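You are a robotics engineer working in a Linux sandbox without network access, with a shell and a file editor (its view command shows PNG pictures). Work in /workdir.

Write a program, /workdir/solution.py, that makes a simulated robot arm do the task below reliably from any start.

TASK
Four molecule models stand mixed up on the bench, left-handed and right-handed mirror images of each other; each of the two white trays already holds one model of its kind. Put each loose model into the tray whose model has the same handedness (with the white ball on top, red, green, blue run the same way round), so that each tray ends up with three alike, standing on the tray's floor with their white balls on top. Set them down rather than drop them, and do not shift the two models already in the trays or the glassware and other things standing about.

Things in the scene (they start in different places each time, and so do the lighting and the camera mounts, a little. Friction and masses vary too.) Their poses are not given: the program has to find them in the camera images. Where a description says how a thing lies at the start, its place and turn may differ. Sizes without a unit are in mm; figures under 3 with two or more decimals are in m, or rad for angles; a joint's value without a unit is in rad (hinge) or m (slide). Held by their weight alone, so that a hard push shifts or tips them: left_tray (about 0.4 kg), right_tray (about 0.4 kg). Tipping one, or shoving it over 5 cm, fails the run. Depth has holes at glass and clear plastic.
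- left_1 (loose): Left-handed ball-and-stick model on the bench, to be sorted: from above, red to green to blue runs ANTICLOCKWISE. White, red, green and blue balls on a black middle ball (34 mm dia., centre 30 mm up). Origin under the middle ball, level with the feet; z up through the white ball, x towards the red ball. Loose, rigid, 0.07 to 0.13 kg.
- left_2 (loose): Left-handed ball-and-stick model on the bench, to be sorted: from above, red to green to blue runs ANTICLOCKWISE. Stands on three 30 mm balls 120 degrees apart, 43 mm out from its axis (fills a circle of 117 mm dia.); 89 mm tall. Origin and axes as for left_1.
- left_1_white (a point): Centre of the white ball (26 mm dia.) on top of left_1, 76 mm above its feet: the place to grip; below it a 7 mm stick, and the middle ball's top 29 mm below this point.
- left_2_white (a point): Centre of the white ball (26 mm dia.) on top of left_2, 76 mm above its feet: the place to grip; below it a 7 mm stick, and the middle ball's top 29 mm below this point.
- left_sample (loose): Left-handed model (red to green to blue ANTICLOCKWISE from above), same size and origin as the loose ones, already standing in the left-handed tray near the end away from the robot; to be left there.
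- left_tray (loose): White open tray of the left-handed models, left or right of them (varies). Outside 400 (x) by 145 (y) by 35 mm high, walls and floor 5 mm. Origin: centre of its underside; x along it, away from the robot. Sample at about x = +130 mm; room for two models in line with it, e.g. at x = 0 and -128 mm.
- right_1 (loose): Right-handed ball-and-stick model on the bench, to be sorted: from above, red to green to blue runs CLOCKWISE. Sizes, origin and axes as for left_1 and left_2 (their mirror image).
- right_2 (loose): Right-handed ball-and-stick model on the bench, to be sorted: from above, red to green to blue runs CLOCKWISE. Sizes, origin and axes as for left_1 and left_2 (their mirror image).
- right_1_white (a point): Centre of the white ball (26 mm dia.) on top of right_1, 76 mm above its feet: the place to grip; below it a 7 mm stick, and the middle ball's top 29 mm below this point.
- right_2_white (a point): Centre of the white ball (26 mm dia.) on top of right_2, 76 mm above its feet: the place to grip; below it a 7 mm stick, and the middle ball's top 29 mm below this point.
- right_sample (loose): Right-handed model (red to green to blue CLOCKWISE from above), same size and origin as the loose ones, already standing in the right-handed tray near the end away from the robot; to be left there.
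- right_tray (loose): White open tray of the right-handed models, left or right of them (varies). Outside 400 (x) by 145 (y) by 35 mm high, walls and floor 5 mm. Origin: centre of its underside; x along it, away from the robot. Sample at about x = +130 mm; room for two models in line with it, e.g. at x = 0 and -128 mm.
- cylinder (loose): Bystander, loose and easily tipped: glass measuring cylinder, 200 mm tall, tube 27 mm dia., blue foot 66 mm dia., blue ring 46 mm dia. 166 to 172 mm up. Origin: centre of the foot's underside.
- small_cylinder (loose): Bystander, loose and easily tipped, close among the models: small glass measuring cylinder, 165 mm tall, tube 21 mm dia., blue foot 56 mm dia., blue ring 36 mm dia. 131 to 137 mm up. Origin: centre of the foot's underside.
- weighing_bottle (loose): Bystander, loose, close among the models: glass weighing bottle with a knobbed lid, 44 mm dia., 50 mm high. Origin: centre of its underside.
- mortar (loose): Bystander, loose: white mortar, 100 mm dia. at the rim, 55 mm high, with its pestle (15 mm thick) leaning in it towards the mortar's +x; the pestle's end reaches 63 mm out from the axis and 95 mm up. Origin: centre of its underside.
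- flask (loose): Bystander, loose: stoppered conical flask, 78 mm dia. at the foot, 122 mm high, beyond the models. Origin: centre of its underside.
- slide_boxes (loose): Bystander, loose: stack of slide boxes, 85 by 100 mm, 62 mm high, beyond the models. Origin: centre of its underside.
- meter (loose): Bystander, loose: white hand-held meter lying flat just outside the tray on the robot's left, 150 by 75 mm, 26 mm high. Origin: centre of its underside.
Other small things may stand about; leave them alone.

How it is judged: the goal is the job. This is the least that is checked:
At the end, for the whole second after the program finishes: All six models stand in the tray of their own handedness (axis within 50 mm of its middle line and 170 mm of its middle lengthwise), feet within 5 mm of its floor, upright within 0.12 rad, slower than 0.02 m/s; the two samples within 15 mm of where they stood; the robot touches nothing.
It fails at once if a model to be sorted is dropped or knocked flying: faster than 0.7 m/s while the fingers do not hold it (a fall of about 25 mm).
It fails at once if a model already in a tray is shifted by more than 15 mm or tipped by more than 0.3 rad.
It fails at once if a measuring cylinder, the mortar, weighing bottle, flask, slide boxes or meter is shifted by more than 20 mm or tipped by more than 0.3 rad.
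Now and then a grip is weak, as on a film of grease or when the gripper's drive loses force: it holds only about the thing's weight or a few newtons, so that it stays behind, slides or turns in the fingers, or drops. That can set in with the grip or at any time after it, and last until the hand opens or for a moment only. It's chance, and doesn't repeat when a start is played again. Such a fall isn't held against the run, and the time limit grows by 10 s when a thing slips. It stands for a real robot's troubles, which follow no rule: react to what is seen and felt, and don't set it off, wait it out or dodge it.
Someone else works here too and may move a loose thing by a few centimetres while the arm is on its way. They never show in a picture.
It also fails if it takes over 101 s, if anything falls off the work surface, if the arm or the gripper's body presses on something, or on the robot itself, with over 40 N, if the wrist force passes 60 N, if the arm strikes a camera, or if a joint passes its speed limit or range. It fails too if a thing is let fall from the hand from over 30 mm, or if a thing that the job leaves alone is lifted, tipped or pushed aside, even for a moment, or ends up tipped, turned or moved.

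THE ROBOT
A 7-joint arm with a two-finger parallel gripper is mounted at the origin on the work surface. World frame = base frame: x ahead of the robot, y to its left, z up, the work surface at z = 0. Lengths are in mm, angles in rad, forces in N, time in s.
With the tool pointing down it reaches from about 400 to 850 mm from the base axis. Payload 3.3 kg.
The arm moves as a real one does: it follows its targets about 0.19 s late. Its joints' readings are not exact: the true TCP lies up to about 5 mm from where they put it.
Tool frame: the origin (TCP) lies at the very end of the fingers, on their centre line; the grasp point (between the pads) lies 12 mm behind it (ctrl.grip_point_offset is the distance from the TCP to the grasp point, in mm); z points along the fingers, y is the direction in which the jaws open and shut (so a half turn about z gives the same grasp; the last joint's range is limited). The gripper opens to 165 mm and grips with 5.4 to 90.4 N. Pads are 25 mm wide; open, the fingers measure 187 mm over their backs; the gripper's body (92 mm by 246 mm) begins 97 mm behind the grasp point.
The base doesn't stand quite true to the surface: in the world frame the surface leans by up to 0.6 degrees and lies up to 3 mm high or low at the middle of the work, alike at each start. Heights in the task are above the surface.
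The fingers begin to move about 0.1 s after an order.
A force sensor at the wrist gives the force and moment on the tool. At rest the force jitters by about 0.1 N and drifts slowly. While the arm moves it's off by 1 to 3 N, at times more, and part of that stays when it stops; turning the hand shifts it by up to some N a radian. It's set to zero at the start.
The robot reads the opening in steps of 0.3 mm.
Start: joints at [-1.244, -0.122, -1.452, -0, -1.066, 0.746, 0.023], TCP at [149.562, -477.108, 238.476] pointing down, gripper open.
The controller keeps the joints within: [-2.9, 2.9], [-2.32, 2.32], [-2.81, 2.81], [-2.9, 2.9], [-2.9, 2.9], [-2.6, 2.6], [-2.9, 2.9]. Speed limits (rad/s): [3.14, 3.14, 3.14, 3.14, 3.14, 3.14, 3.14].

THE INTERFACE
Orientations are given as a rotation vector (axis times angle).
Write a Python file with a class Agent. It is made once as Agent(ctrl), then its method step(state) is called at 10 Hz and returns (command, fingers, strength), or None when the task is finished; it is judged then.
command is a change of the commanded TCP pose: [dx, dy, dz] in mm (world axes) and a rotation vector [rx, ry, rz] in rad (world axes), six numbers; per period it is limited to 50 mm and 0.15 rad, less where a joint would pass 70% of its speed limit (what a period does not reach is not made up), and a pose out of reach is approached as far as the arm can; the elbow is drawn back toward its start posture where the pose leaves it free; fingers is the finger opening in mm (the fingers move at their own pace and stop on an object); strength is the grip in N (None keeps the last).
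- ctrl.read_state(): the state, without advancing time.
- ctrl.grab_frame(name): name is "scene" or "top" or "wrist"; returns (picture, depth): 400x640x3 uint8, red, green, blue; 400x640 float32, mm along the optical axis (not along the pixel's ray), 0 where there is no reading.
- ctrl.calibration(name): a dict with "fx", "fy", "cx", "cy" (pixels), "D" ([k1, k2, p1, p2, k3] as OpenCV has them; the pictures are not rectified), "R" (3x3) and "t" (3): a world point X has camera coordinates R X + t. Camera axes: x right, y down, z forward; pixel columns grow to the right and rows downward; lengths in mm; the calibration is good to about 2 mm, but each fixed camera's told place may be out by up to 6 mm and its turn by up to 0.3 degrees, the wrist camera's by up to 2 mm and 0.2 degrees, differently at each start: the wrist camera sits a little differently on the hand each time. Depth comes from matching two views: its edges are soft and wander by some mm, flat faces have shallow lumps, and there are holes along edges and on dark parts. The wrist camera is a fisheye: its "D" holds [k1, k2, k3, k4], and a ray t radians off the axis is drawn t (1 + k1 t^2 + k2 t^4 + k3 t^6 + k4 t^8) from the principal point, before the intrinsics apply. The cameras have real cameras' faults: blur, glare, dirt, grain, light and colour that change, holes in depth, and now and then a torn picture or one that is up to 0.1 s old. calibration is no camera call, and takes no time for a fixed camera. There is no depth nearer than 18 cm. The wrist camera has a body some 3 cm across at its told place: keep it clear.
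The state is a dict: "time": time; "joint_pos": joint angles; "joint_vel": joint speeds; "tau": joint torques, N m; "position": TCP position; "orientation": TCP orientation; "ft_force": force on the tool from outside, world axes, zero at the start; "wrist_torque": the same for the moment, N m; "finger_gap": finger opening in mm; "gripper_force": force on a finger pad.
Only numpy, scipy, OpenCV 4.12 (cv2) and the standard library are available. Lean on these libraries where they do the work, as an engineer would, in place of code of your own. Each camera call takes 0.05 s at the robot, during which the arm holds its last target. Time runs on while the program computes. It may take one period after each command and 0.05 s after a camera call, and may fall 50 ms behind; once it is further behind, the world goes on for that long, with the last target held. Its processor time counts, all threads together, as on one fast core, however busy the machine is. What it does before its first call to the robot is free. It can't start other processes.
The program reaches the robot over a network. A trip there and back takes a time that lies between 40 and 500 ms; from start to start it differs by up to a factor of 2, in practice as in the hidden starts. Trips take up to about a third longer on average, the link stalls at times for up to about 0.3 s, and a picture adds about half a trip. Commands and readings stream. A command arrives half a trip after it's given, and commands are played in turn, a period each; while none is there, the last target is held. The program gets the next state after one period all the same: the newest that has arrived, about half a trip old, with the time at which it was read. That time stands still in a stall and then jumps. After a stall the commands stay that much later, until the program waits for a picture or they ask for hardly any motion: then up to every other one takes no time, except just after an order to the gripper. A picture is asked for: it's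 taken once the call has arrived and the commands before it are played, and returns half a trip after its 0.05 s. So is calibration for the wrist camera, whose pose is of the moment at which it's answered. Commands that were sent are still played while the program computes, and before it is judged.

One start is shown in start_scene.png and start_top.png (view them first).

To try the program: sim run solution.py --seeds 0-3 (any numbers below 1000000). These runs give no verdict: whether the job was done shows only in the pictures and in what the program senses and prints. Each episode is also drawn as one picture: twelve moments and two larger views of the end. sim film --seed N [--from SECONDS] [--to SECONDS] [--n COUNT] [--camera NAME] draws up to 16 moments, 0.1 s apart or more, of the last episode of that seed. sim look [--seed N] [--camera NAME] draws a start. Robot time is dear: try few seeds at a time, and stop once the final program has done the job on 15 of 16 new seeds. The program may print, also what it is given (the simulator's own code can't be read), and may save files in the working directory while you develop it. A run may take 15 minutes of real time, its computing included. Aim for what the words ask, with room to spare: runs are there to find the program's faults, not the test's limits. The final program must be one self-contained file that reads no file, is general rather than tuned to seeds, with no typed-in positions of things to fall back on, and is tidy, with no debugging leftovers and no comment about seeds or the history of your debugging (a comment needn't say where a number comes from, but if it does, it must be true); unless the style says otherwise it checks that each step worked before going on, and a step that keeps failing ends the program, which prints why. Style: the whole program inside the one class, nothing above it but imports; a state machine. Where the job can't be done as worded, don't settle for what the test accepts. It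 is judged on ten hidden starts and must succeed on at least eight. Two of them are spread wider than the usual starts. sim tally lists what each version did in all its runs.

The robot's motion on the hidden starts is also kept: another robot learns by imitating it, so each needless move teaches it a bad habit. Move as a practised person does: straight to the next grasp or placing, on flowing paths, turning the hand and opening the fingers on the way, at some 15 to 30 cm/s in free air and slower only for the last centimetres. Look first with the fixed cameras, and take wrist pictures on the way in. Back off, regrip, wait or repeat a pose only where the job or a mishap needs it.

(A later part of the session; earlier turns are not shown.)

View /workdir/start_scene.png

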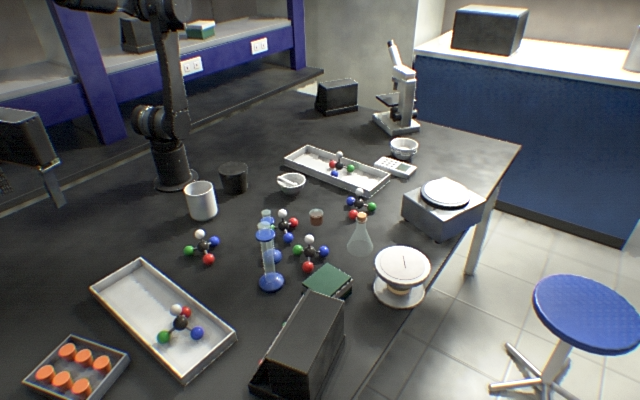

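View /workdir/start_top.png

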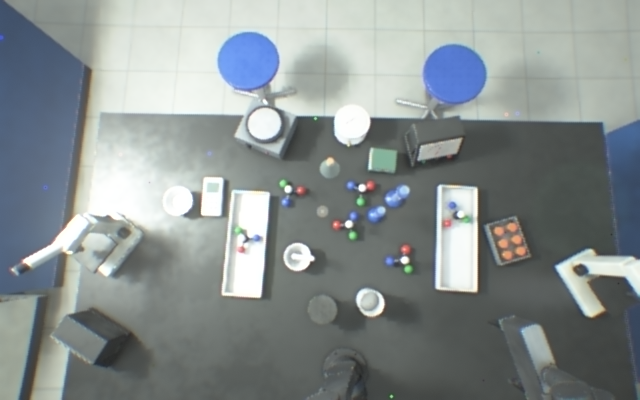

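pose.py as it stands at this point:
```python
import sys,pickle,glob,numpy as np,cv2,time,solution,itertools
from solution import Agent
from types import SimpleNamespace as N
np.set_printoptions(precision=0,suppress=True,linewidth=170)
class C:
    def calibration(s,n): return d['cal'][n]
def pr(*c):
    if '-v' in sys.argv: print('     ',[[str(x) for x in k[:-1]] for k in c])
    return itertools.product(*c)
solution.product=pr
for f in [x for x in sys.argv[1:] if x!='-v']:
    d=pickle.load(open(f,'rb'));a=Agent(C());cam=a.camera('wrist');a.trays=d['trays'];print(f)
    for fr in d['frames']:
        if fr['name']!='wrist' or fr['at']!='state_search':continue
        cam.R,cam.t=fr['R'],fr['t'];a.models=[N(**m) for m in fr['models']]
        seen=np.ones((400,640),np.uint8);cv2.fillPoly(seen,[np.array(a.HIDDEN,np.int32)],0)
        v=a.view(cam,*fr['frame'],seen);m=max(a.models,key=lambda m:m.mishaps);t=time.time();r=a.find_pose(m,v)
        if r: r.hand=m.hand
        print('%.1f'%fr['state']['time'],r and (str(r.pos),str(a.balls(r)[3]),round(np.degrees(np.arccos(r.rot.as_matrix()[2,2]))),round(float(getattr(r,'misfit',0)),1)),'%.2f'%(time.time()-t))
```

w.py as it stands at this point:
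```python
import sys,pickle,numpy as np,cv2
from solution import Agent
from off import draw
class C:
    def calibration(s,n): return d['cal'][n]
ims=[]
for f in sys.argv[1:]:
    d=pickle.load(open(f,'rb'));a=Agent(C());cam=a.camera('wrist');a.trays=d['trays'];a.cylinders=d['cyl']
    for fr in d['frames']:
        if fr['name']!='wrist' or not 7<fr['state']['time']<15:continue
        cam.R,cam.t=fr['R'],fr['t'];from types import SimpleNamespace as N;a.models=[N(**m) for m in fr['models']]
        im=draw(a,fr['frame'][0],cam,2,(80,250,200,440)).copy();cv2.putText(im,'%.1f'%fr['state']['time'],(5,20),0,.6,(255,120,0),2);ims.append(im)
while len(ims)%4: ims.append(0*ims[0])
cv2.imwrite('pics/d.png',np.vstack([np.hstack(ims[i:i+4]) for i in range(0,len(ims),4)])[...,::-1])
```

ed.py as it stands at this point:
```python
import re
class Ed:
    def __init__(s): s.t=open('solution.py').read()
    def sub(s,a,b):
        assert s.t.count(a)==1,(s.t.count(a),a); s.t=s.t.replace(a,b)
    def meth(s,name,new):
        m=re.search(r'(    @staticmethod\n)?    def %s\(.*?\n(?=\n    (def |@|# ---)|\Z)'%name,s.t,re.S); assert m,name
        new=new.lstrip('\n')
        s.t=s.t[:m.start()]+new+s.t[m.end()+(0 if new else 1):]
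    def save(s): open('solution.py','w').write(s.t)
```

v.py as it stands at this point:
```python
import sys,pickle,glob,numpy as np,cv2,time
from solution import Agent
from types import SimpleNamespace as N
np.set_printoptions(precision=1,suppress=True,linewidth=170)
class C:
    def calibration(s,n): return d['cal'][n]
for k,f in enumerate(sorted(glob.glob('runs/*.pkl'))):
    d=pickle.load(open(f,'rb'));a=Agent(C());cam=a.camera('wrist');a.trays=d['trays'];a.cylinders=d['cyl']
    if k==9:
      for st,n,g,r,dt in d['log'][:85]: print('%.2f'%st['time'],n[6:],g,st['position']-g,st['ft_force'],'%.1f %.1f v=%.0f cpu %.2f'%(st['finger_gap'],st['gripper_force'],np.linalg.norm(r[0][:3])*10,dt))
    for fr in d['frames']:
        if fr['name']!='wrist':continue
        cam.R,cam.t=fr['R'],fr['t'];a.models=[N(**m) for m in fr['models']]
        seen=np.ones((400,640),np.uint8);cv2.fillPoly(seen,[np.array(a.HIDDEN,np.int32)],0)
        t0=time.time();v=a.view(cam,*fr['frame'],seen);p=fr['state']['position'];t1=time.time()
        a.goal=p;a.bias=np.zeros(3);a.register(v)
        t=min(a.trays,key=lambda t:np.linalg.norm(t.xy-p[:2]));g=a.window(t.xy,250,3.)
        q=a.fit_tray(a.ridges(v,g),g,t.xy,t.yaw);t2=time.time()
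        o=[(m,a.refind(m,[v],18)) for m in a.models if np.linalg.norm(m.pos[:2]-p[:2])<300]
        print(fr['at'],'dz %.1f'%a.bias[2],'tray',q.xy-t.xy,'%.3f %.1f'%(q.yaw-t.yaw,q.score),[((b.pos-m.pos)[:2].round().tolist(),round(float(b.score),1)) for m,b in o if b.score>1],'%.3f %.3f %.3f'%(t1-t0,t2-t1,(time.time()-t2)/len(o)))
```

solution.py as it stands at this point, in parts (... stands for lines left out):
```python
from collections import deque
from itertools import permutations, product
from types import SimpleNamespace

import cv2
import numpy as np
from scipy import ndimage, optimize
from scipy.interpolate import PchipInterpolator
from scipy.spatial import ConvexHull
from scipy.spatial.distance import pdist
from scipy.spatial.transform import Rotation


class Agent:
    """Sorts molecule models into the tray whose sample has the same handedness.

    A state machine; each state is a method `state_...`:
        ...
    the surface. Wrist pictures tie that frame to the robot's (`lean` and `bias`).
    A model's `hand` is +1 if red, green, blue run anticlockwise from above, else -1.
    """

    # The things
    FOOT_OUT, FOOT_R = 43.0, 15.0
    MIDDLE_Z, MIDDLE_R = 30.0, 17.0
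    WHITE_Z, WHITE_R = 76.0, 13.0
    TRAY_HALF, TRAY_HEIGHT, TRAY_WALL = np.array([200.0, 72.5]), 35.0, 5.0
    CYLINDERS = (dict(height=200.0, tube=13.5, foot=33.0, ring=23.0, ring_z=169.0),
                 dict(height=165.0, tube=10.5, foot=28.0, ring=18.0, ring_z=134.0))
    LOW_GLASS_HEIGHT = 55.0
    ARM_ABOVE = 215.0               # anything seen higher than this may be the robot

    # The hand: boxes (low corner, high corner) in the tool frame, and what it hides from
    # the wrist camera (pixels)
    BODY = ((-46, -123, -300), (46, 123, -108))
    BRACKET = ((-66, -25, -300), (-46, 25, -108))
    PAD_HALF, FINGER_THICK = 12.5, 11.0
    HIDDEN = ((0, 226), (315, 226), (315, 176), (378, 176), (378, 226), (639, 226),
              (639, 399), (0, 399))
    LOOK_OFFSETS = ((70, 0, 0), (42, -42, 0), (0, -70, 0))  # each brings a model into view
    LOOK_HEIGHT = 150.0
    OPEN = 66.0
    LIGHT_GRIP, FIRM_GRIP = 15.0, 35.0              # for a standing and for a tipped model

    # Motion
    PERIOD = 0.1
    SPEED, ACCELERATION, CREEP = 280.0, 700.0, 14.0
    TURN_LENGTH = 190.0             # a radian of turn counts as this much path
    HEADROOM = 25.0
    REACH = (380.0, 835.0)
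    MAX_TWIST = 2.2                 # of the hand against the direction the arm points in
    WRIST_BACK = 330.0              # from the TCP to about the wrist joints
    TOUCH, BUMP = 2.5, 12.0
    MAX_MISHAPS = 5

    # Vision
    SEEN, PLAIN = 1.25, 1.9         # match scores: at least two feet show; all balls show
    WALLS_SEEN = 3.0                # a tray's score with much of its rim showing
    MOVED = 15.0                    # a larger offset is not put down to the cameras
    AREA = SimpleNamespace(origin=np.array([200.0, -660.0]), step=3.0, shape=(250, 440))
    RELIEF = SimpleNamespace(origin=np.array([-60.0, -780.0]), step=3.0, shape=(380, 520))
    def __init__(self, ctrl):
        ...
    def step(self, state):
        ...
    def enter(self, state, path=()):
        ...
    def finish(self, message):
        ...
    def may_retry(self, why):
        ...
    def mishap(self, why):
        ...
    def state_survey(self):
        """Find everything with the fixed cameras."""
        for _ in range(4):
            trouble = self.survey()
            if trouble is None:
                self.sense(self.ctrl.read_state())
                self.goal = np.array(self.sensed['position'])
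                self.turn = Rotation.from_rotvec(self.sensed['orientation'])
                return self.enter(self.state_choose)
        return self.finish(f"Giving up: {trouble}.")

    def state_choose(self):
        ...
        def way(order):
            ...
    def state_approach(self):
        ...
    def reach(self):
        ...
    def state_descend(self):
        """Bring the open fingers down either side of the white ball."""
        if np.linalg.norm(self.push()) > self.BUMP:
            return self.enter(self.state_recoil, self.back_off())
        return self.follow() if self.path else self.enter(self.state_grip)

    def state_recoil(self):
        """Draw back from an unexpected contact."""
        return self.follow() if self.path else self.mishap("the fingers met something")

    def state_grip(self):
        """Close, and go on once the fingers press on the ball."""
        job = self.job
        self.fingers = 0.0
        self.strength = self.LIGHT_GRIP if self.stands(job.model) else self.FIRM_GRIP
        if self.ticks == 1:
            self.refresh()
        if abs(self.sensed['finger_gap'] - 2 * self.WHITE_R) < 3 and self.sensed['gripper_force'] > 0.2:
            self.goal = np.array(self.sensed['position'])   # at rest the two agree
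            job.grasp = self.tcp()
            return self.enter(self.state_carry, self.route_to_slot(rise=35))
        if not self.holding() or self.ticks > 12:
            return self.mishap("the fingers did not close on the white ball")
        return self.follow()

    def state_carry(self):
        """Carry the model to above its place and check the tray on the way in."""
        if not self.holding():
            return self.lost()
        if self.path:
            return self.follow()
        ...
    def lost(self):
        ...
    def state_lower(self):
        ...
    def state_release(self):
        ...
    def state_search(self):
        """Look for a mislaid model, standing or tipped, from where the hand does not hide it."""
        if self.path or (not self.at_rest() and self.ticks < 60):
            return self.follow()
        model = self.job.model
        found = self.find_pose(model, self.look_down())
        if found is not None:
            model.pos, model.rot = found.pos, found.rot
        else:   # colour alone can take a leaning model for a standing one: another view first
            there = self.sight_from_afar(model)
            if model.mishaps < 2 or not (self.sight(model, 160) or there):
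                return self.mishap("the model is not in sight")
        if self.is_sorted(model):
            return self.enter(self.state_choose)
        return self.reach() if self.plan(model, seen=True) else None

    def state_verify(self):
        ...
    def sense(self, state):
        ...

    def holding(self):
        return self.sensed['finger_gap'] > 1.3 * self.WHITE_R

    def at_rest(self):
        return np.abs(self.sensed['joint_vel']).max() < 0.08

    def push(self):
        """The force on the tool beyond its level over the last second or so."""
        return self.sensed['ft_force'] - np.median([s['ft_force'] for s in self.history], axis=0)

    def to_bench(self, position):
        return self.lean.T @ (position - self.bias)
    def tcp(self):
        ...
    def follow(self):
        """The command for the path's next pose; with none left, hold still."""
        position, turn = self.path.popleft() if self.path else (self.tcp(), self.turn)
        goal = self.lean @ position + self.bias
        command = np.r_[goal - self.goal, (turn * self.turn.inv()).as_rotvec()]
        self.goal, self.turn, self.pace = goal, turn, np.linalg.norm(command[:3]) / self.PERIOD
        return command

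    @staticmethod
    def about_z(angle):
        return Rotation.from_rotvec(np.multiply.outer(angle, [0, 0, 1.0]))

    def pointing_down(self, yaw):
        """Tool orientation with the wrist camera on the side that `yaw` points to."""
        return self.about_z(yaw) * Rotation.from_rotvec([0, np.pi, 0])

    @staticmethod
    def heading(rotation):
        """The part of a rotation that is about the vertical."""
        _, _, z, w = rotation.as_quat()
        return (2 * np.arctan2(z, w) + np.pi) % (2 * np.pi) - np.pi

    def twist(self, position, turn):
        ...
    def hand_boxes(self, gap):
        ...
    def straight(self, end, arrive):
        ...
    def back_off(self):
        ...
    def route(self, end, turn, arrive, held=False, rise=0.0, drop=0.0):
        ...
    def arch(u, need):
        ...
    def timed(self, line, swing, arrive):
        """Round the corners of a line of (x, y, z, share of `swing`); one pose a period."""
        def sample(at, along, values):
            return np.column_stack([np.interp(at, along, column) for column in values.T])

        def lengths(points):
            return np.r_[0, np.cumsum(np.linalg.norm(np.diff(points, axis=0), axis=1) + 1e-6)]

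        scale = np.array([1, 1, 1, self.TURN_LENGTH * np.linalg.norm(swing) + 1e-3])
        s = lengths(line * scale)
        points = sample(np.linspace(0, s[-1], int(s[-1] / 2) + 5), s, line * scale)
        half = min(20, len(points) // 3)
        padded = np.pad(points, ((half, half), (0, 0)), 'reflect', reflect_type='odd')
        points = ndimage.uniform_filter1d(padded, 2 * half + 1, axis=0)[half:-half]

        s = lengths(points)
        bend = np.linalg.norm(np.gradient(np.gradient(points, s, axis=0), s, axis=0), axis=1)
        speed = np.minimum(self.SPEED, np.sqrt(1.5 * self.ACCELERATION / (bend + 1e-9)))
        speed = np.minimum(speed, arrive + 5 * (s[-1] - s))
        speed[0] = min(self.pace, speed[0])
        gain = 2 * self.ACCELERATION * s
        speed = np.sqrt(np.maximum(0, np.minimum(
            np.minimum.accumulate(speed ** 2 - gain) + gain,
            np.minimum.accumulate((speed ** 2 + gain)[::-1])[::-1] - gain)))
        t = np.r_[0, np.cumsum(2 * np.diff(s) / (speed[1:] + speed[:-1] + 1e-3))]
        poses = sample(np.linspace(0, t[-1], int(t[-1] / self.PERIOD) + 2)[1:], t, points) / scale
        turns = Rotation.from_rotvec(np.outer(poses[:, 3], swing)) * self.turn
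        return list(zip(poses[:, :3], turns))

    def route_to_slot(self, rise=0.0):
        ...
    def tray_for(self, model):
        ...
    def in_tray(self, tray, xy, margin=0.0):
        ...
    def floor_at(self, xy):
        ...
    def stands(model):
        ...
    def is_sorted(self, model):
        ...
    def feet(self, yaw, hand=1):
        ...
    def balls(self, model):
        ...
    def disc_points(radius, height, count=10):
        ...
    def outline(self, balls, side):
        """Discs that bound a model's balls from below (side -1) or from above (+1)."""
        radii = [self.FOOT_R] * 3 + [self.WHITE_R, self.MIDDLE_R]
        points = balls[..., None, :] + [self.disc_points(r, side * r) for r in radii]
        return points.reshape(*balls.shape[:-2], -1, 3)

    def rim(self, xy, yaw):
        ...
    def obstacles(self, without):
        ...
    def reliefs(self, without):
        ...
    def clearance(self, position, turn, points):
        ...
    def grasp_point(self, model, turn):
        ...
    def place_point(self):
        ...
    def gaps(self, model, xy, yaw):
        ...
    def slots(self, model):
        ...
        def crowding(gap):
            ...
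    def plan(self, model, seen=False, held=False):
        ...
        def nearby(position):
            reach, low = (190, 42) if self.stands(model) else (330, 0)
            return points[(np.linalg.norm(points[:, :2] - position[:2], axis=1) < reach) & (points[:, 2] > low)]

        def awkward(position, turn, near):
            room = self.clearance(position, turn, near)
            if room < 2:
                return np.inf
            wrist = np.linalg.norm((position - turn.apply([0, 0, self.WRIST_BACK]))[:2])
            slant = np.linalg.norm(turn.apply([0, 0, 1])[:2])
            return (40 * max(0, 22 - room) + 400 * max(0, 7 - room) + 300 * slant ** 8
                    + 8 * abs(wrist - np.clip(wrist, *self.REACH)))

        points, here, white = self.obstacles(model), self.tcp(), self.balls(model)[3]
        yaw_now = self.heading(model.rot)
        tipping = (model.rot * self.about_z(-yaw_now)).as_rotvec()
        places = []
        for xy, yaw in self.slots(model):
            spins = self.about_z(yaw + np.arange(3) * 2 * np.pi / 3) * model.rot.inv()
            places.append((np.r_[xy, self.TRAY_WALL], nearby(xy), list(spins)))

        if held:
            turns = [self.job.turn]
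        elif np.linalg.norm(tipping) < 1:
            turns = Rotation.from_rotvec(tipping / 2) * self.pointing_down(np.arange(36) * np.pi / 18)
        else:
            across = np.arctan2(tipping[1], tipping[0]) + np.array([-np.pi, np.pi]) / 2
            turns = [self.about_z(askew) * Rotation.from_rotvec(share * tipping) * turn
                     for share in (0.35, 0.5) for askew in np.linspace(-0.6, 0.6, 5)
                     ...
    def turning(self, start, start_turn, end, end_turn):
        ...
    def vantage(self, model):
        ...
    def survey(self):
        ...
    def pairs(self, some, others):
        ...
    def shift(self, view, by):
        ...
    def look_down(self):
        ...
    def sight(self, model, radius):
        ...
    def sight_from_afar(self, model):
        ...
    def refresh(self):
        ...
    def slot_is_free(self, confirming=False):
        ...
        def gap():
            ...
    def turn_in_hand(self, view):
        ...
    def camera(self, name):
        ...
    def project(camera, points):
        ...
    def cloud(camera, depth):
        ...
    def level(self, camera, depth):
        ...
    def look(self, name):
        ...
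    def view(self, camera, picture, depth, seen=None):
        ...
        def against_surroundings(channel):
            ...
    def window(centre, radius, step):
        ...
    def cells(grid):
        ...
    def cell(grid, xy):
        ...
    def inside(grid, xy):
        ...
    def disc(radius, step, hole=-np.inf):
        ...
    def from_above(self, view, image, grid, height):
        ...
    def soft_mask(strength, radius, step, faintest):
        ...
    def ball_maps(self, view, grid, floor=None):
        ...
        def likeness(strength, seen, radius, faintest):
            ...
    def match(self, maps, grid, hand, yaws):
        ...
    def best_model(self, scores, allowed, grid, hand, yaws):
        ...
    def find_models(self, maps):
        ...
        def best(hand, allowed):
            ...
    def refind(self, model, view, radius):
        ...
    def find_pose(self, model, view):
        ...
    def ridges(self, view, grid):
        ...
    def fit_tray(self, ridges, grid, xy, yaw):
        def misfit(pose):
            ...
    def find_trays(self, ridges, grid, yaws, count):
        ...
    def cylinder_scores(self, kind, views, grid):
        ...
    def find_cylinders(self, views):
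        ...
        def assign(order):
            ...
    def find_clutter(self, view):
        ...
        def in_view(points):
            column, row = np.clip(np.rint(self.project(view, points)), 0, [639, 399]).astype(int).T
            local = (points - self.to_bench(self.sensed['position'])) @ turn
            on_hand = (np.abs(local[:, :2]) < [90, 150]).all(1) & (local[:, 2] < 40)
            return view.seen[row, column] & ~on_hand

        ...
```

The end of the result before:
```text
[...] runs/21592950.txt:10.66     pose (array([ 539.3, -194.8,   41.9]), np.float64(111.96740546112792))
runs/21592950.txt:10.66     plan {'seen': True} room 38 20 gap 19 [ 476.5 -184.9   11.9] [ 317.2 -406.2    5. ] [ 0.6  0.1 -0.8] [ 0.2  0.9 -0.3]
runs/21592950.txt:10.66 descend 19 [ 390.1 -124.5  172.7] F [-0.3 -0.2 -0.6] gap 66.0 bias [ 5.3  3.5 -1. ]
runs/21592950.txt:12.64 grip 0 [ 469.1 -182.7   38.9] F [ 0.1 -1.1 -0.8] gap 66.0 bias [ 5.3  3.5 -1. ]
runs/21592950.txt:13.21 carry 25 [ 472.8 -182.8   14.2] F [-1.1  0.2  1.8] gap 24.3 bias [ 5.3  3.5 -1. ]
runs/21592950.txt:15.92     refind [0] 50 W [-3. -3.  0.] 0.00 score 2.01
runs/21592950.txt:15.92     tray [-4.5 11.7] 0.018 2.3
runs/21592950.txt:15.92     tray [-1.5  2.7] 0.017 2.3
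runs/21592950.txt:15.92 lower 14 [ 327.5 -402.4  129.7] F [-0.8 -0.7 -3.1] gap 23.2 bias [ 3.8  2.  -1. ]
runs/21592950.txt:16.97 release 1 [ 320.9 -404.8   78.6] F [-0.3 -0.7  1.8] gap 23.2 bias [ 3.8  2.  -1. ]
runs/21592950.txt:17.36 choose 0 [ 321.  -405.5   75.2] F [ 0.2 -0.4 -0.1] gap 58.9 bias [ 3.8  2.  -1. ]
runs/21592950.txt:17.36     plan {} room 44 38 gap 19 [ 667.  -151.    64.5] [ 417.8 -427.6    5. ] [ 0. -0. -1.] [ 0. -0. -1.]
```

```bash
cd /workdir; python3 pose.py -v runs/21586922.pkl old/21529004.pkl | head -40; python3 w.py runs/21586922.pkl; sim film --seed 5 --from 9.8 --to 12 --n 6 --camera top
```

View /workdir/pics/d.png

```text
runs/21586922.pkl
      [['[ 414. -320.   91.]'], ['[ 467. -353.   49.]'], [], ['[ 516. -487.   16.]', '[ 448. -352.   40.]']]
8.5 None 0.04
      [['[ 412. -322.   90.]'], ['[ 470. -354.   49.]'], [], ['[ 548. -551.    7.]', '[ 520. -487.   16.]', '[ 417. -313.   85.]', '[ 250. -494.   13.]']]
10.3 None 0.04
      [['[ 413. -322.   90.]'], ['[ 468. -353.   49.]'], [], ['[ 519. -487.   14.]', '[ 415. -313.   87.]']]
11.1 None 0.03
      [['[ 413. -323.   90.]'], ['[ 468. -353.   49.]'], [], ['[ 518. -487.   16.]', '[ 417. -313.   86.]', '[ 623. -484.   16.]']]
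11.3 None 0.03
      [['[ 413. -322.   90.]'], ['[ 468. -353.   49.]'], [], ['[ 519. -487.   15.]', '[ 417. -313.   86.]', '[ 623. -484.   16.]']]
11.5 None 0.03
      [['[ 413. -321.   90.]'], ['[ 469. -354.   49.]'], [], ['[ 519. -489.    7.]']]
12.7 None 0.03
      [['[ 413. -321.   90.]'], ['[ 469. -354.   49.]'], [], ['[ 519. -488.   10.]']]
13.5 None 0.04
      [['[ 413. -321.   90.]'], ['[ 469. -354.   49.]'], [], ['[ 519. -489.   10.]']]
13.7 None 0.04
      [['[ 413. -321.   89.]'], ['[ 469. -352.   49.]'], [], ['[ 519. -489.    8.]']]
13.9 None 0.04
      [['[ 413. -322.   90.]'], ['[ 469. -352.   49.]'], [], ['[ 518. -487.   14.]', '[ 391. -490.   16.]']]
15.1 None 0.04
      [['[ 413. -322.   90.]'], ['[ 469. -353.   49.]'], [], ['[ 518. -488.   14.]', '[ 391. -491.   14.]']]
15.8 None 0.04
      [['[ 413. -322.   89.]'], ['[ 469. -352.   49.]'], [], ['[ 518. -488.   16.]', '[ 390. -491.   13.]']]
16.0 None 0.04
      [['[ 413. -322.   90.]'], ['[ 469. -352.   48.]'], [], ['[ 518. -487.   14.]', '[ 394. -489.   15.]']]
16.2 None 0.04
      [['[ 413. -321.   90.]'], ['[ 469. -354.   49.]'], [], ['[ 518. -487.    9.]', '[ 445. -351.   39.]']]
17.4 None 0.04
      [['[ 413. -321.   90.]'], ['[ 469. -354.   49.]'], [], ['[ 519. -488.   12.]', '[ 392. -491.    9.]']]
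18.1 None 0.04
      [['[ 413. -321.   90.]'], ['[ 469. -354.   49.]'], [], ['[ 519. -488.   11.]', '[ 392. -490.    9.]', '[ 625. -481.   15.]']]
18.3 None 0.04
      [['[ 413. -321.   90.]'], ['[ 469. -354.   49.]'], [], ['[ 519. -488.   12.]', '[ 548. -552.    7.]', '[ 392. -491.    9.]']]
18.5 None 0.04
old/21529004.pkl
      [['[ 496. -311.   16.]'], ['[ 450. -369.   39.]'], [], ['[ 519. -486.   10.]']]
8.3 None 0.04
      [['[ 495. -310.   16.]'], ['[ 450. -368.   40.]'], [], ['[ 518. -485.   16.]']]
8.6 None 0.04
picture: /workdir/pics/part_0_5.png
```

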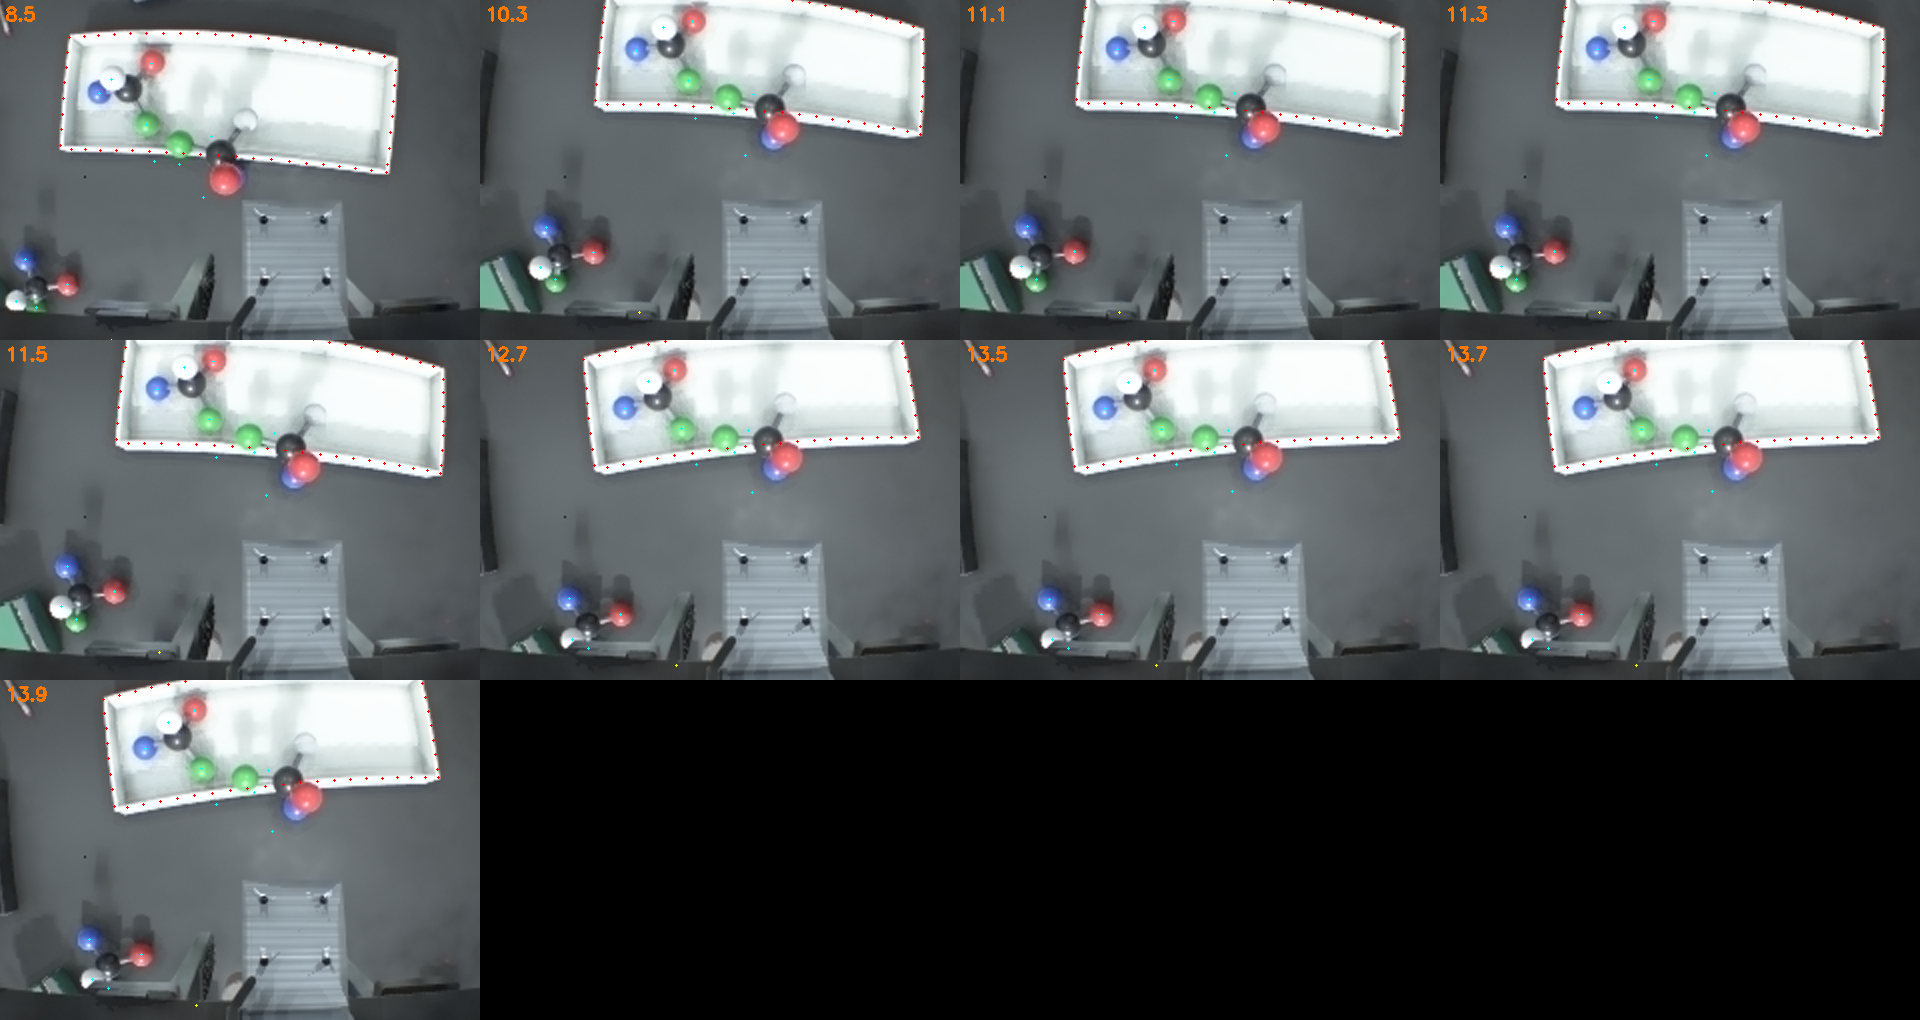

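View /workdir/pics/part_0_5.png

```bash
cd /workdir; cat > e4.py <<'E'
from ed import Ed
e=Ed()
e.meth('find_pose','''
    def find_feet(self, model, view):
        """Centres of the red, the green and the blue balls near a model that belong to no other."""
        grid, lifted = self.window(model.pos[:2], 200, 2.0), 15.0
        xy, eye = self.cells(grid), -view.R.T @ view.t
        taken = np.vstack([self.balls(m) for m in self.models if m is not model])
        feet = [[], [], []]
        for centres, likeness in zip(feet, self.ball_maps(view, grid, lifted)):
            peaks = (likeness == ndimage.maximum_filter(likeness, 15)) & (likeness > 0.45)
            spots = xy[peaks][np.argsort(-likeness[peaks])[:6]]
            pixels = self.project(view, np.insert(spots, 2, lifted + self.FOOT_R, axis=1))
            for column, row in np.rint(pixels).astype(int):
                patch = np.s_[row - 2:row + 3, column - 2:column + 3]
                if view.solid[patch].sum() > 5:
                    front = np.median(view.points[patch][view.solid[patch]], axis=0)
                    centre = front + (self.FOOT_R - 1) * (front - eye) / np.linalg.norm(front - eye)
                    if centre[2] > 8 and np.linalg.norm(taken - centre, axis=1).min() > 18:
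                        centres.append(centre)
        return feet

    def depth_support(self, view, balls):
        """For each ball, +1 if the depth shows it, -1 if it shows free space there, 0 if hidden."""
        eye, radii = -view.R.T @ view.t, np.array(self.RADII)[:, None]
        balls = balls[..., None, :]
        pixel = self.pixel(view, balls + self.disc_points(7.0, 0.0))
        points = view.points[pixel]
        on_ball = np.exp(-((np.linalg.norm(points - balls, axis=-1) - radii) / 5) ** 2)
        beyond = np.linalg.norm(points - eye, axis=-1) > np.linalg.norm(balls - eye, axis=-1) + 3
        return (np.where(beyond, -1, on_ball) * view.solid[pixel]).mean(-1)

    def find_pose(self, model, view):
        """A model's pose however it lies, or None: two coloured balls give a line, and the
        model is turned about that line until the depth shows its other balls."""
        feet = self.find_feet(model, view)
        shape = self.balls(SimpleNamespace(hand=model.hand, pos=np.zeros(3), rot=Rotation.identity()))
        best, most = None, 1.0
        for i, j, k in ((0, 1, 2), (1, 2, 0), (2, 0, 1)):
            for a, b in product(feet[i], feet[j]):
                length = np.linalg.norm(b - a)
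                if abs(length - np.linalg.norm(shape[j] - shape[i])) > 10:
                    continue
                rots = (Rotation.from_rotvec(np.outer(np.arange(180) * np.pi / 90, (b - a) / length))
                        * Rotation.align_vectors(b - a, shape[j] - shape[i])[0])
                origins = (a + b) / 2 - rots.apply((shape[i] + shape[j]) / 2)
                balls = origins[:, None] + np.einsum('nij,kj->nki', rots.as_matrix(), shape)
                scores = self.depth_support(view, balls)[:, [k, 3, 4]].sum(1)
                for third in feet[k]:
                    scores += 1.5 * np.exp(-(np.linalg.norm(balls[:, k] - third, axis=1) / 8) ** 2)
                scores[balls[..., 2].min(1) < 6] = 0
                if scores.max() > most:
                    n, most = scores.argmax(), scores.max()
                    best = SimpleNamespace(pos=origins[n], rot=rots[int(n)])
        return best
''')
e.sub("    WHITE_Z, WHITE_R = 76.0, 13.0\n","    WHITE_Z, WHITE_R = 76.0, 13.0\n    RADII = (FOOT_R, FOOT_R, FOOT_R, WHITE_R, MIDDLE_R)\n")
e.sub('''        radii = [self.FOOT_R] * 3 + [self.WHITE_R, self.MIDDLE_R]
''','')
e.sub("for r in radii]","for r in self.RADII]")
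e.sub('''    @staticmethod
    def cloud(''','''    def pixel(self, camera, points):
        """The nearest pixels to bench points, as an index (rows, columns) into an image."""
        pixels = np.clip(np.rint(self.project(camera, points)), 0, [639, 399]).astype(int)
        return pixels[..., 1], pixels[..., 0]

    @staticmethod
    def cloud(''')
e.sub("            column, row = np.clip(np.rint(self.project(view, points)), 0, [639, 399]).astype(int).T\n","")
e.sub("view.seen[row, column]","view.seen[self.pixel(view, points)]")
e.sub("from scipy.spatial.distance import pdist\n","")
e.save()
E
python3 e4.py; python3 pose.py runs/*.pkl old/215*.pkl
```

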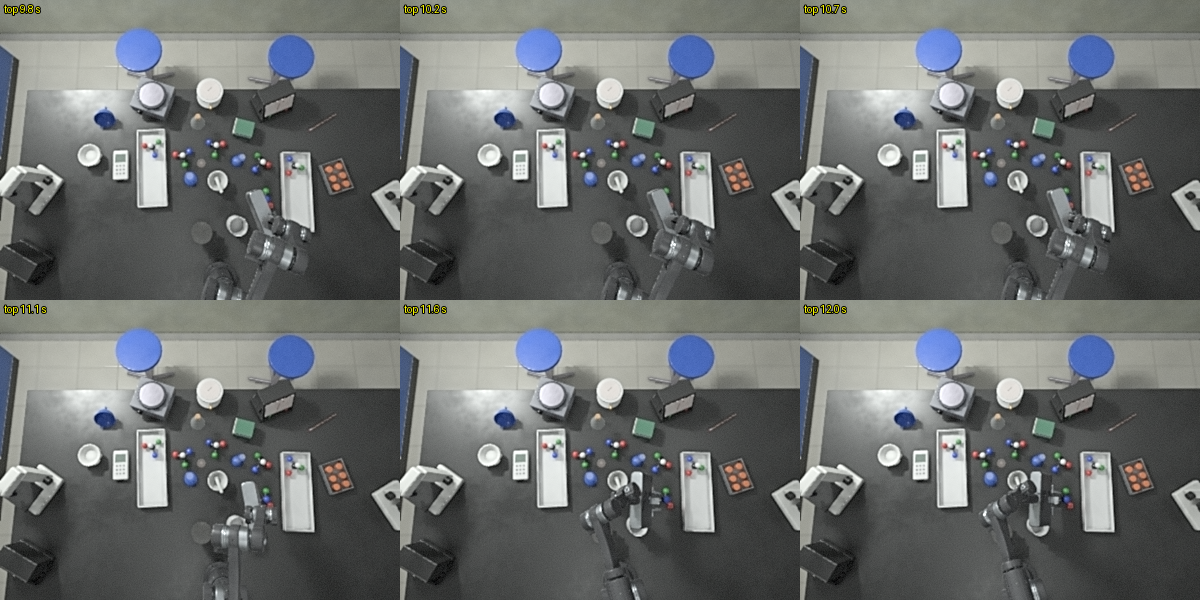

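```text
runs/21586922.pkl
8.5 ('[ 437. -318.   51.]', '[ 399. -384.   55.]', 88, 0.0) 0.02
10.3 ('[ 438. -319.   51.]', '[ 401. -385.   51.]', 90, 0.0) 0.02
11.1 ('[ 438. -318.   52.]', '[ 401. -385.   50.]', 91, 0.0) 0.02
11.3 ('[ 438. -320.   51.]', '[ 402. -386.   53.]', 89, 0.0) 0.02
11.5 ('[ 439. -318.   52.]', '[ 400. -383.   49.]', 93, 0.0) 0.02
12.7 ('[ 438. -319.   51.]', '[ 400. -385.   53.]', 89, 0.0) 0.02
13.5 ('[ 438. -319.   51.]', '[ 400. -385.   53.]', 88, 0.0) 0.02
13.7 ('[ 439. -318.   52.]', '[ 399. -383.   51.]', 91, 0.0) 0.02
13.9 ('[ 438. -318.   51.]', '[ 401. -384.   50.]', 90, 0.0) 0.02
15.1 ('[ 438. -318.   51.]', '[ 402. -385.   50.]', 91, 0.0) 0.02
15.8 ('[ 438. -319.   51.]', '[ 402. -386.   52.]', 90, 0.0) 0.02
16.0 ('[ 438. -319.   51.]', '[ 402. -385.   50.]', 91, 0.0) 0.02
16.2 ('[ 438. -319.   51.]', '[ 402. -385.   50.]', 90, 0.0) 0.02
17.4 ('[ 439. -319.   51.]', '[ 401. -385.   52.]', 89, 0.0) 0.02
18.1 ('[ 439. -319.   51.]', '[ 400. -384.   51.]', 90, 0.0) 0.02
18.3 ('[ 439. -319.   51.]', '[ 400. -384.   51.]', 91, 0.0) 0.02
18.5 ('[ 439. -319.   52.]', '[ 399. -383.   49.]', 92, 0.0) 0.02
runs/21592950.pkl
10.7 ('[ 539. -194.   42.]', '[ 469. -187.   14.]', 112, 0.0) 0.02
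old/21529004.pkl
8.3 ('[ 455. -333.   10.]', '[ 458. -307.   81.]', 21, 0.0) 0.02
8.6 ('[ 455. -332.   10.]', '[ 458. -305.   81.]', 21, 0.0) 0.02
8.8 ('[ 454. -333.   10.]', '[ 458. -306.   81.]', 21, 0.0) 0.02
13.5 ('[ 454. -332.   10.]', '[ 458. -305.   81.]', 21, 0.0) 0.02
13.7 ('[ 454. -334.   10.]', '[ 455. -306.   80.]', 22, 0.0) 0.02
16.9 ('[ 452. -329.    9.]', '[ 449. -300.   79.]', 23, 0.0) 0.02
17.1 None 0.02
20.5 ('[ 451. -328.   10.]', '[ 451. -301.   81.]', 21, 0.0) 0.02
20.7 ('[ 452. -327.   10.]', '[ 454. -301.   82.]', 21, 0.0) 0.02
23.9 ('[ 450. -328.   10.]', '[ 449. -301.   81.]', 21, 0.0) 0.02
24.1 ('[ 449. -327.   10.]', '[ 449. -299.   80.]', 21, 0.0) 0.02
old/21531131.pkl
9.9 None 0.02
10.1 None 0.02
10.3 None 0.02
13.5 ('[443. 267.  10.]', '[454. 238.  79.]', 24, 0.0) 0.03
old/21536954.pkl
9.4 ('[ 443. -289.   10.]', '[ 438. -261.   80.]', 22, 0.0) 0.03
old/21537080.pkl
8.8 ('[ 449. -308.    0.]', '[ 449. -308.   76.]', 0, 0.0) 0.02
9.0 ('[ 450. -307.    0.]', '[ 448. -307.   76.]', 2, 0.0) 0.02
9.2 ('[ 451. -309.    1.]', '[ 451. -309.   77.]', 1, 0.0) 0.02
```

```bash
cd /workdir; cat > e5.py <<'E'
from ed import Ed
e=Ed()
e.sub('''            reach, low = (190, 42) if self.stands(model) else (330, 0)
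            return points[(np.linalg.norm(points[:, :2] - position[:2], axis=1) < reach) & (points[:, 2] > low)]
''','''            away = np.linalg.norm(points[:, :2] - position[:2], axis=1)
            if self.stands(model):
                return points[(away < 190) & (points[:, 2] > 42)]
            tops = np.unique(np.rint(points[away < 380] / 6), axis=0) * 6
            return np.vstack([tops * [1, 1, f] for f in (1, 0.7, 0.4)])    # a leaning hand meets sides too
''')
e.sub('''            if room < 2:
''','''            slant = np.arccos(np.clip(-turn.as_matrix()[2, 2], -1, 1))
            if room < 2 or slant > self.MAX_SLANT:
''')
e.sub('''            slant = np.linalg.norm(turn.apply([0, 0, 1])[:2])
''','')
e.sub("300 * slant ** 8","200 * slant ** 4")
e.sub("for share in (0.35, 0.5) for askew in np.linspace(-0.6, 0.6, 5)","for share in (0.3, 0.43, 0.55) for askew in np.linspace(-0.6, 0.6, 5)")
e.sub("    WRIST_BACK =","    MAX_SLANT = 1.15\n    WRIST_BACK =")
e.sub("    TURN_LENGTH = 190.0             # a radian of turn counts as this much path","    TURN_LENGTH = (520, 520, 190)   # a radian about x, y or z counts as this much path")
e.sub("self.TURN_LENGTH * np.linalg.norm(swing)","np.linalg.norm(swing * self.TURN_LENGTH)")
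e.sub('''                self.goal = np.array(self.sensed['position'])
                self.turn = Rotation.from_rotvec(self.sensed['orientation'])
''','''                self.settle()
''')
e.sub('''            self.goal = np.array(self.sensed['position'])   # at rest the two agree
            job.grasp = self.tcp()
''','''            if self.at_rest():
                self.settle()
            job.grasp, job.turn = self.tcp(), self.turn
''')
e.sub('''    def push(self''','''    def settle(self):
        """At rest the commanded pose is the measured one, whatever the commands added up to."""
        self.goal = np.array(self.sensed['position'])
        self.turn = Rotation.from_rotvec(self.sensed['orientation'])

    def push(self''')
e.sub('''self.look_down())
        if found is not None:''','''self.look_down())
        self.settle()
        if found is not None:''')
e.sub("max() < 0.08","max() < 0.05")
e.save()
t=open('wrap.txt').read()
t=t.replace("def say(s,*a): s.txt.append('%.2f '%s.sensed['time']+' '.join(map(str,a)))","def say(s,*a): open(s.n0+'.txt','a').write('%.2f '%s.sensed['time']+' '.join(map(str,a))+'\\n')")
t=t.replace("s.txt=[]","s.n0='runs/%d'%(time.time()*1000%1e9); print(s.n0)").replace("n='runs/%d'%(time.time()*100%1e8)","n=s.n0").replace("open(n+'.txt','w').write('\\n'.join(s.txt)+'\\n'); print(n); ","")
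open('wrap.txt','w').write(t)
E
python3 e5.py
cat > v.py <<'E'
import pickle,glob,numpy as np,cv2
from solution import Agent
ims=[]
for f in sorted(glob.glob('old/1888*.pkl')):
    d=pickle.load(open(f,'rb'));a=Agent(None);a.trays=d['trays'];a.cylinders=d['cyl'];a.models=d['models'];a.clutter=d['clutter']
    ims.append(cv2.applyColorMap(np.clip(a.reliefs(None)[0][::-1,::-1]*1.2,0,255).astype('u1'),cv2.COLORMAP_TURBO))
    L=d['log'];print([round(float(abs(L[i][0]['joint_vel']).max()),3) for i in range(1,len(L)) if L[i][1]=='state_carry' and L[i-1][1]=='state_grip'])
cv2.imwrite('pics/d.png',np.vstack([np.hstack(ims[:3]),np.hstack(ims[3:])]))
E
python3 v.py; mv runs/* old
for m in wall side; do (cat solution.py wrap.txt inj.txt; echo "MODE='$m'") > dev_$m.py; done; sim run dev_wall.py --seeds 3-4;  sim run dev_side.py --seeds 5; grep -v " F \[.*score" runs/*.txt | grep -A10 " search"
```

View /workdir/pics/d.png

```text
[0.004, 0.004, 0.004, 0.012]
[0.083, 0.003, 0.001, 0.016]
[0.09, 0.006, 0.023, 0.007]
[0.098, 0.003, 0.023, 0.03, 0.014]
[0.004, 0.077, 0.035, 0.032]
[0.077, 0.003, 0.02, 0.043]
seed 3: ran (37.63 s, 1.93 s of it while the program computed)
  peaks (forces smoothed over 0.04 s; joint_speed as a share of its limit): {'wrist_N': 15.13, 'joint_speed': 0.29}; upsets: ['left_1 was moved 25 mm at 23.6 s']
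  printed:
    runs/216604296
    7.1 s: the model slipped from the fingers; trying again.
    24.4 MOVED [  0.   0.   0.   0.   0.   0.   0.   0.   0.   0.   0.   0.   0.   0. -13.  21.]
    Done at 36.1 s: three alike in each tray.
seed 4: ran (12.28 s, 0.98 s of it while the program computed)
  peaks (forces smoothed over 0.04 s; joint_speed as a share of its limit): {'wrist_N': 3.23, 'joint_speed': 0.22}
  printed:
    runs/216604298
    9.2 s: the model slipped from the fingers; trying again.
    Giving up: there is no room for the hand.
seed 3 drawn, picture: /workdir/pics/film_30_3.png
seed 4 drawn, picture: /workdir/pics/film_30_4.png
2 run
seed 5: ran (40.93 s, 1.36 s of it while the program computed)
  peaks (forces smoothed over 0.04 s; joint_speed as a share of its limit): {'wrist_N': 16.14, 'joint_speed': 0.35}
  printed:
    runs/216655503
    6.4 s: the model slipped from the fingers; trying again.
    14.6 s: the model slipped from the fingers; trying again.
    Done at 39.5 s: three alike in each tray.
seed 5 drawn, picture: /workdir/pics/film_31_5.png
1 run
runs/216604296.txt:7.07 search 10 [ 461.3 -331.7  132.1] F [-0.2 -0.2 -0. ] gap 1.1 bias [ 5.3  3.5 -1.6]
runs/216604296.txt:8.57     pose (array([ 454.5, -333.7,    9.5]), np.float64(21.28343423693096))
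runs/216604296.txt:8.57     plan {'seen': True} room 43 48 gap 19 [ 460.  -308.9   69. ] [ 317.2 -406.2    5. ] [-0.  -0.2 -1. ] [-0.   0.2 -1. ]
runs/216604296.txt:8.57 descend 12 [ 378.6 -264.4  174.1] F [ 0.  -0.3 -0.6] gap 66.0 bias [ 5.3  3.5 -1.7]
runs/216604296.txt:9.88 grip 0 [ 459.1 -307.1   88.3] F [ 0.4 -0.5 -1. ] gap 66.0 bias [ 5.3  3.5 -1.7]
runs/216604296.txt:10.28 carry 15 [ 459.8 -308.9   70.2] F [ 0.4 -0.1  0.1] gap 26.4 bias [ 5.3  3.5 -1.7]
runs/216604296.txt:12.03     refind [0] 50 W [-2.  1.  0.] -0.03 score 2.32
runs/216604296.txt:12.03     tray [-2.1 -1.5] 0.009 5.4
runs/216604296.txt:12.03 lower 14 [ 321.9 -403.9  123.3] F [-0.5 -0.4 -2.5] gap 24.6 bias [ 4.2  3.4 -1.7]
runs/216604296.txt:13.07 release 1 [ 317.1 -404.7   71.4] F [-0.5  0.3  5.9] gap 24.6 bias [ 4.2  3.4 -1.7]
runs/216604296.txt:13.48 choose 0 [ 317.7 -405.7   69.4] F [ 0.1 -0.4 -0.5] gap 60.7 bias [ 4.2  3.4 -1.7]
--
runs/216604298.txt:9.23 search 10 [404.8 371.4 143. ] F [ 0.3 -0.2  0.1] gap 3.7 bias [11.   0.5 -2.6]
runs/216604298.txt:10.82     pose (array([405.3, 371.8,  54.1]), np.float64(122.89645299052076))
runs/216604298.txt:10.82  0 [302.  400.1 175.1] F [ 0.2  0.1 -0.1] gap 66.0 bias [11.   0.5 -3.9]
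runs/216655503.txt:0.00     tray [-2.7  2.4] -0.014 6.7
runs/216655503.txt:0.00     tray [ 2.2 -2.1] 0.016 5.6
runs/216655503.txt:1.14 choose 0 [ 152.8 -474.2  242.5] F [-0.2  0.1  0. ] gap 165.3 bias [-1.5  0.  -4.2]
runs/216655503.txt:1.14     plan {} room 68 41 gap 19 [ 407.  -246.    64.5] [448.7 330.    5. ] [ 0. -0. -1.] [ 0. -0. -1.]
runs/216655503.txt:1.14 approach 15 [ 152.8 -474.2  242.5] F [-0.2  0.1  0. ] gap 165.3 bias [-1.5  0.  -4.2]
runs/216655503.txt:2.84     refind [4] 75 W [ 7. -2.  0.] 0.00 score 2.78
runs/216655503.txt:3.02     refind [4] 75 W [ 7. -2.  0.] 0.01 score 2.75
runs/216655503.txt:3.02     refind [0] 20 W [ 9. -4.  0.] 0.00 score 2.59
--
runs/216655503.txt:6.40 search 19 [ 400.4 -237.2  101.3] F [ 0.4 -0.4 -1. ] gap 3.4 bias [ 7.5 -4.  -2.7]
runs/216655503.txt:8.81     pose (array([ 406.3, -244.3,    0.9]), np.float64(1.0821438978977214))
runs/216655503.txt:8.81     plan {'seen': True} room 69 41 gap 19 [ 405.  -244.5   65.4] [448.7 330.    5. ] [ 0.  0. -1.] [-0. -0. -1.]
runs/216655503.txt:8.81 descend 12 [ 303.6 -191.1  173.5] F [0.4 0.  0.1] gap 66.0 bias [ 7.5 -4.  -2.4]
runs/216655503.txt:10.07 grip 0 [ 404.  -244.5   84. ] F [ 0.4 -0.4 -0. ] gap 66.0 bias [ 7.5 -4.  -2.4]
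runs/216655503.txt:10.54 carry 27 [ 404.4 -244.2   66.4] F [0.2 0.3 1.8] gap 25.1 bias [ 7.5 -4.  -2.4]
runs/216655503.txt:14.55 search 10 [448.8 330.1 114.6] F [ 0.  -0.3  0.1] gap 1.3 bias [ 7.5 -4.  -2.4]
runs/216655503.txt:16.12     pose (array([425.4, 318.2,   4.9]), np.float64(1.9085170111038074))
runs/216655503.txt:16.12 choose 0 [343.7 343.2 174. ] F [-0.  -0.2  0.1] gap 66.0 bias [ 7.5 -4.  -2.6]
runs/216655503.txt:16.12     plan {} room 32 37 gap 19 [663.   10.   64.5] [535.8 357.2   5. ] [ 0.  0. -1.] [ 0. -0. -1.]
runs/216655503.txt:16.12 approach 23 [343.7 343.2 174. ] F [-0.  -0.2  0.1] gap 66.0 bias [ 7.5 -4.  -2.6]
runs/216655503.txt:18.69     refind [2] 75 W [-2.  4.  0.] 0.00 score 2.37
runs/216655503.txt:18.69 descend 9 [589.2  -3.9 152.2] F [ 0.4 -0.9 -0.5] gap 66.0 bias [ 5.5 -0.  -1.3]
runs/216655503.txt:19.60 grip 0 [662.5  10.8  83.8] F [ 0.7 -0.2 -0.4] gap 66.0 bias [ 5.5 -0.  -1.3]
runs/216655503.txt:20.05 carry 22 [662.9  10.7  66. ] F [-0.3 -0.4  1.6] gap 25.1 bias [ 5.5 -0.  -1.3]
runs/216655503.txt:22.46     refind [1] 50 W [-4.  2.  0.] -0.03 score 2.56
runs/216655503.txt:22.46     refind [4] 50 W [40.  -7.   0.1] -1.32 score 0.00
```

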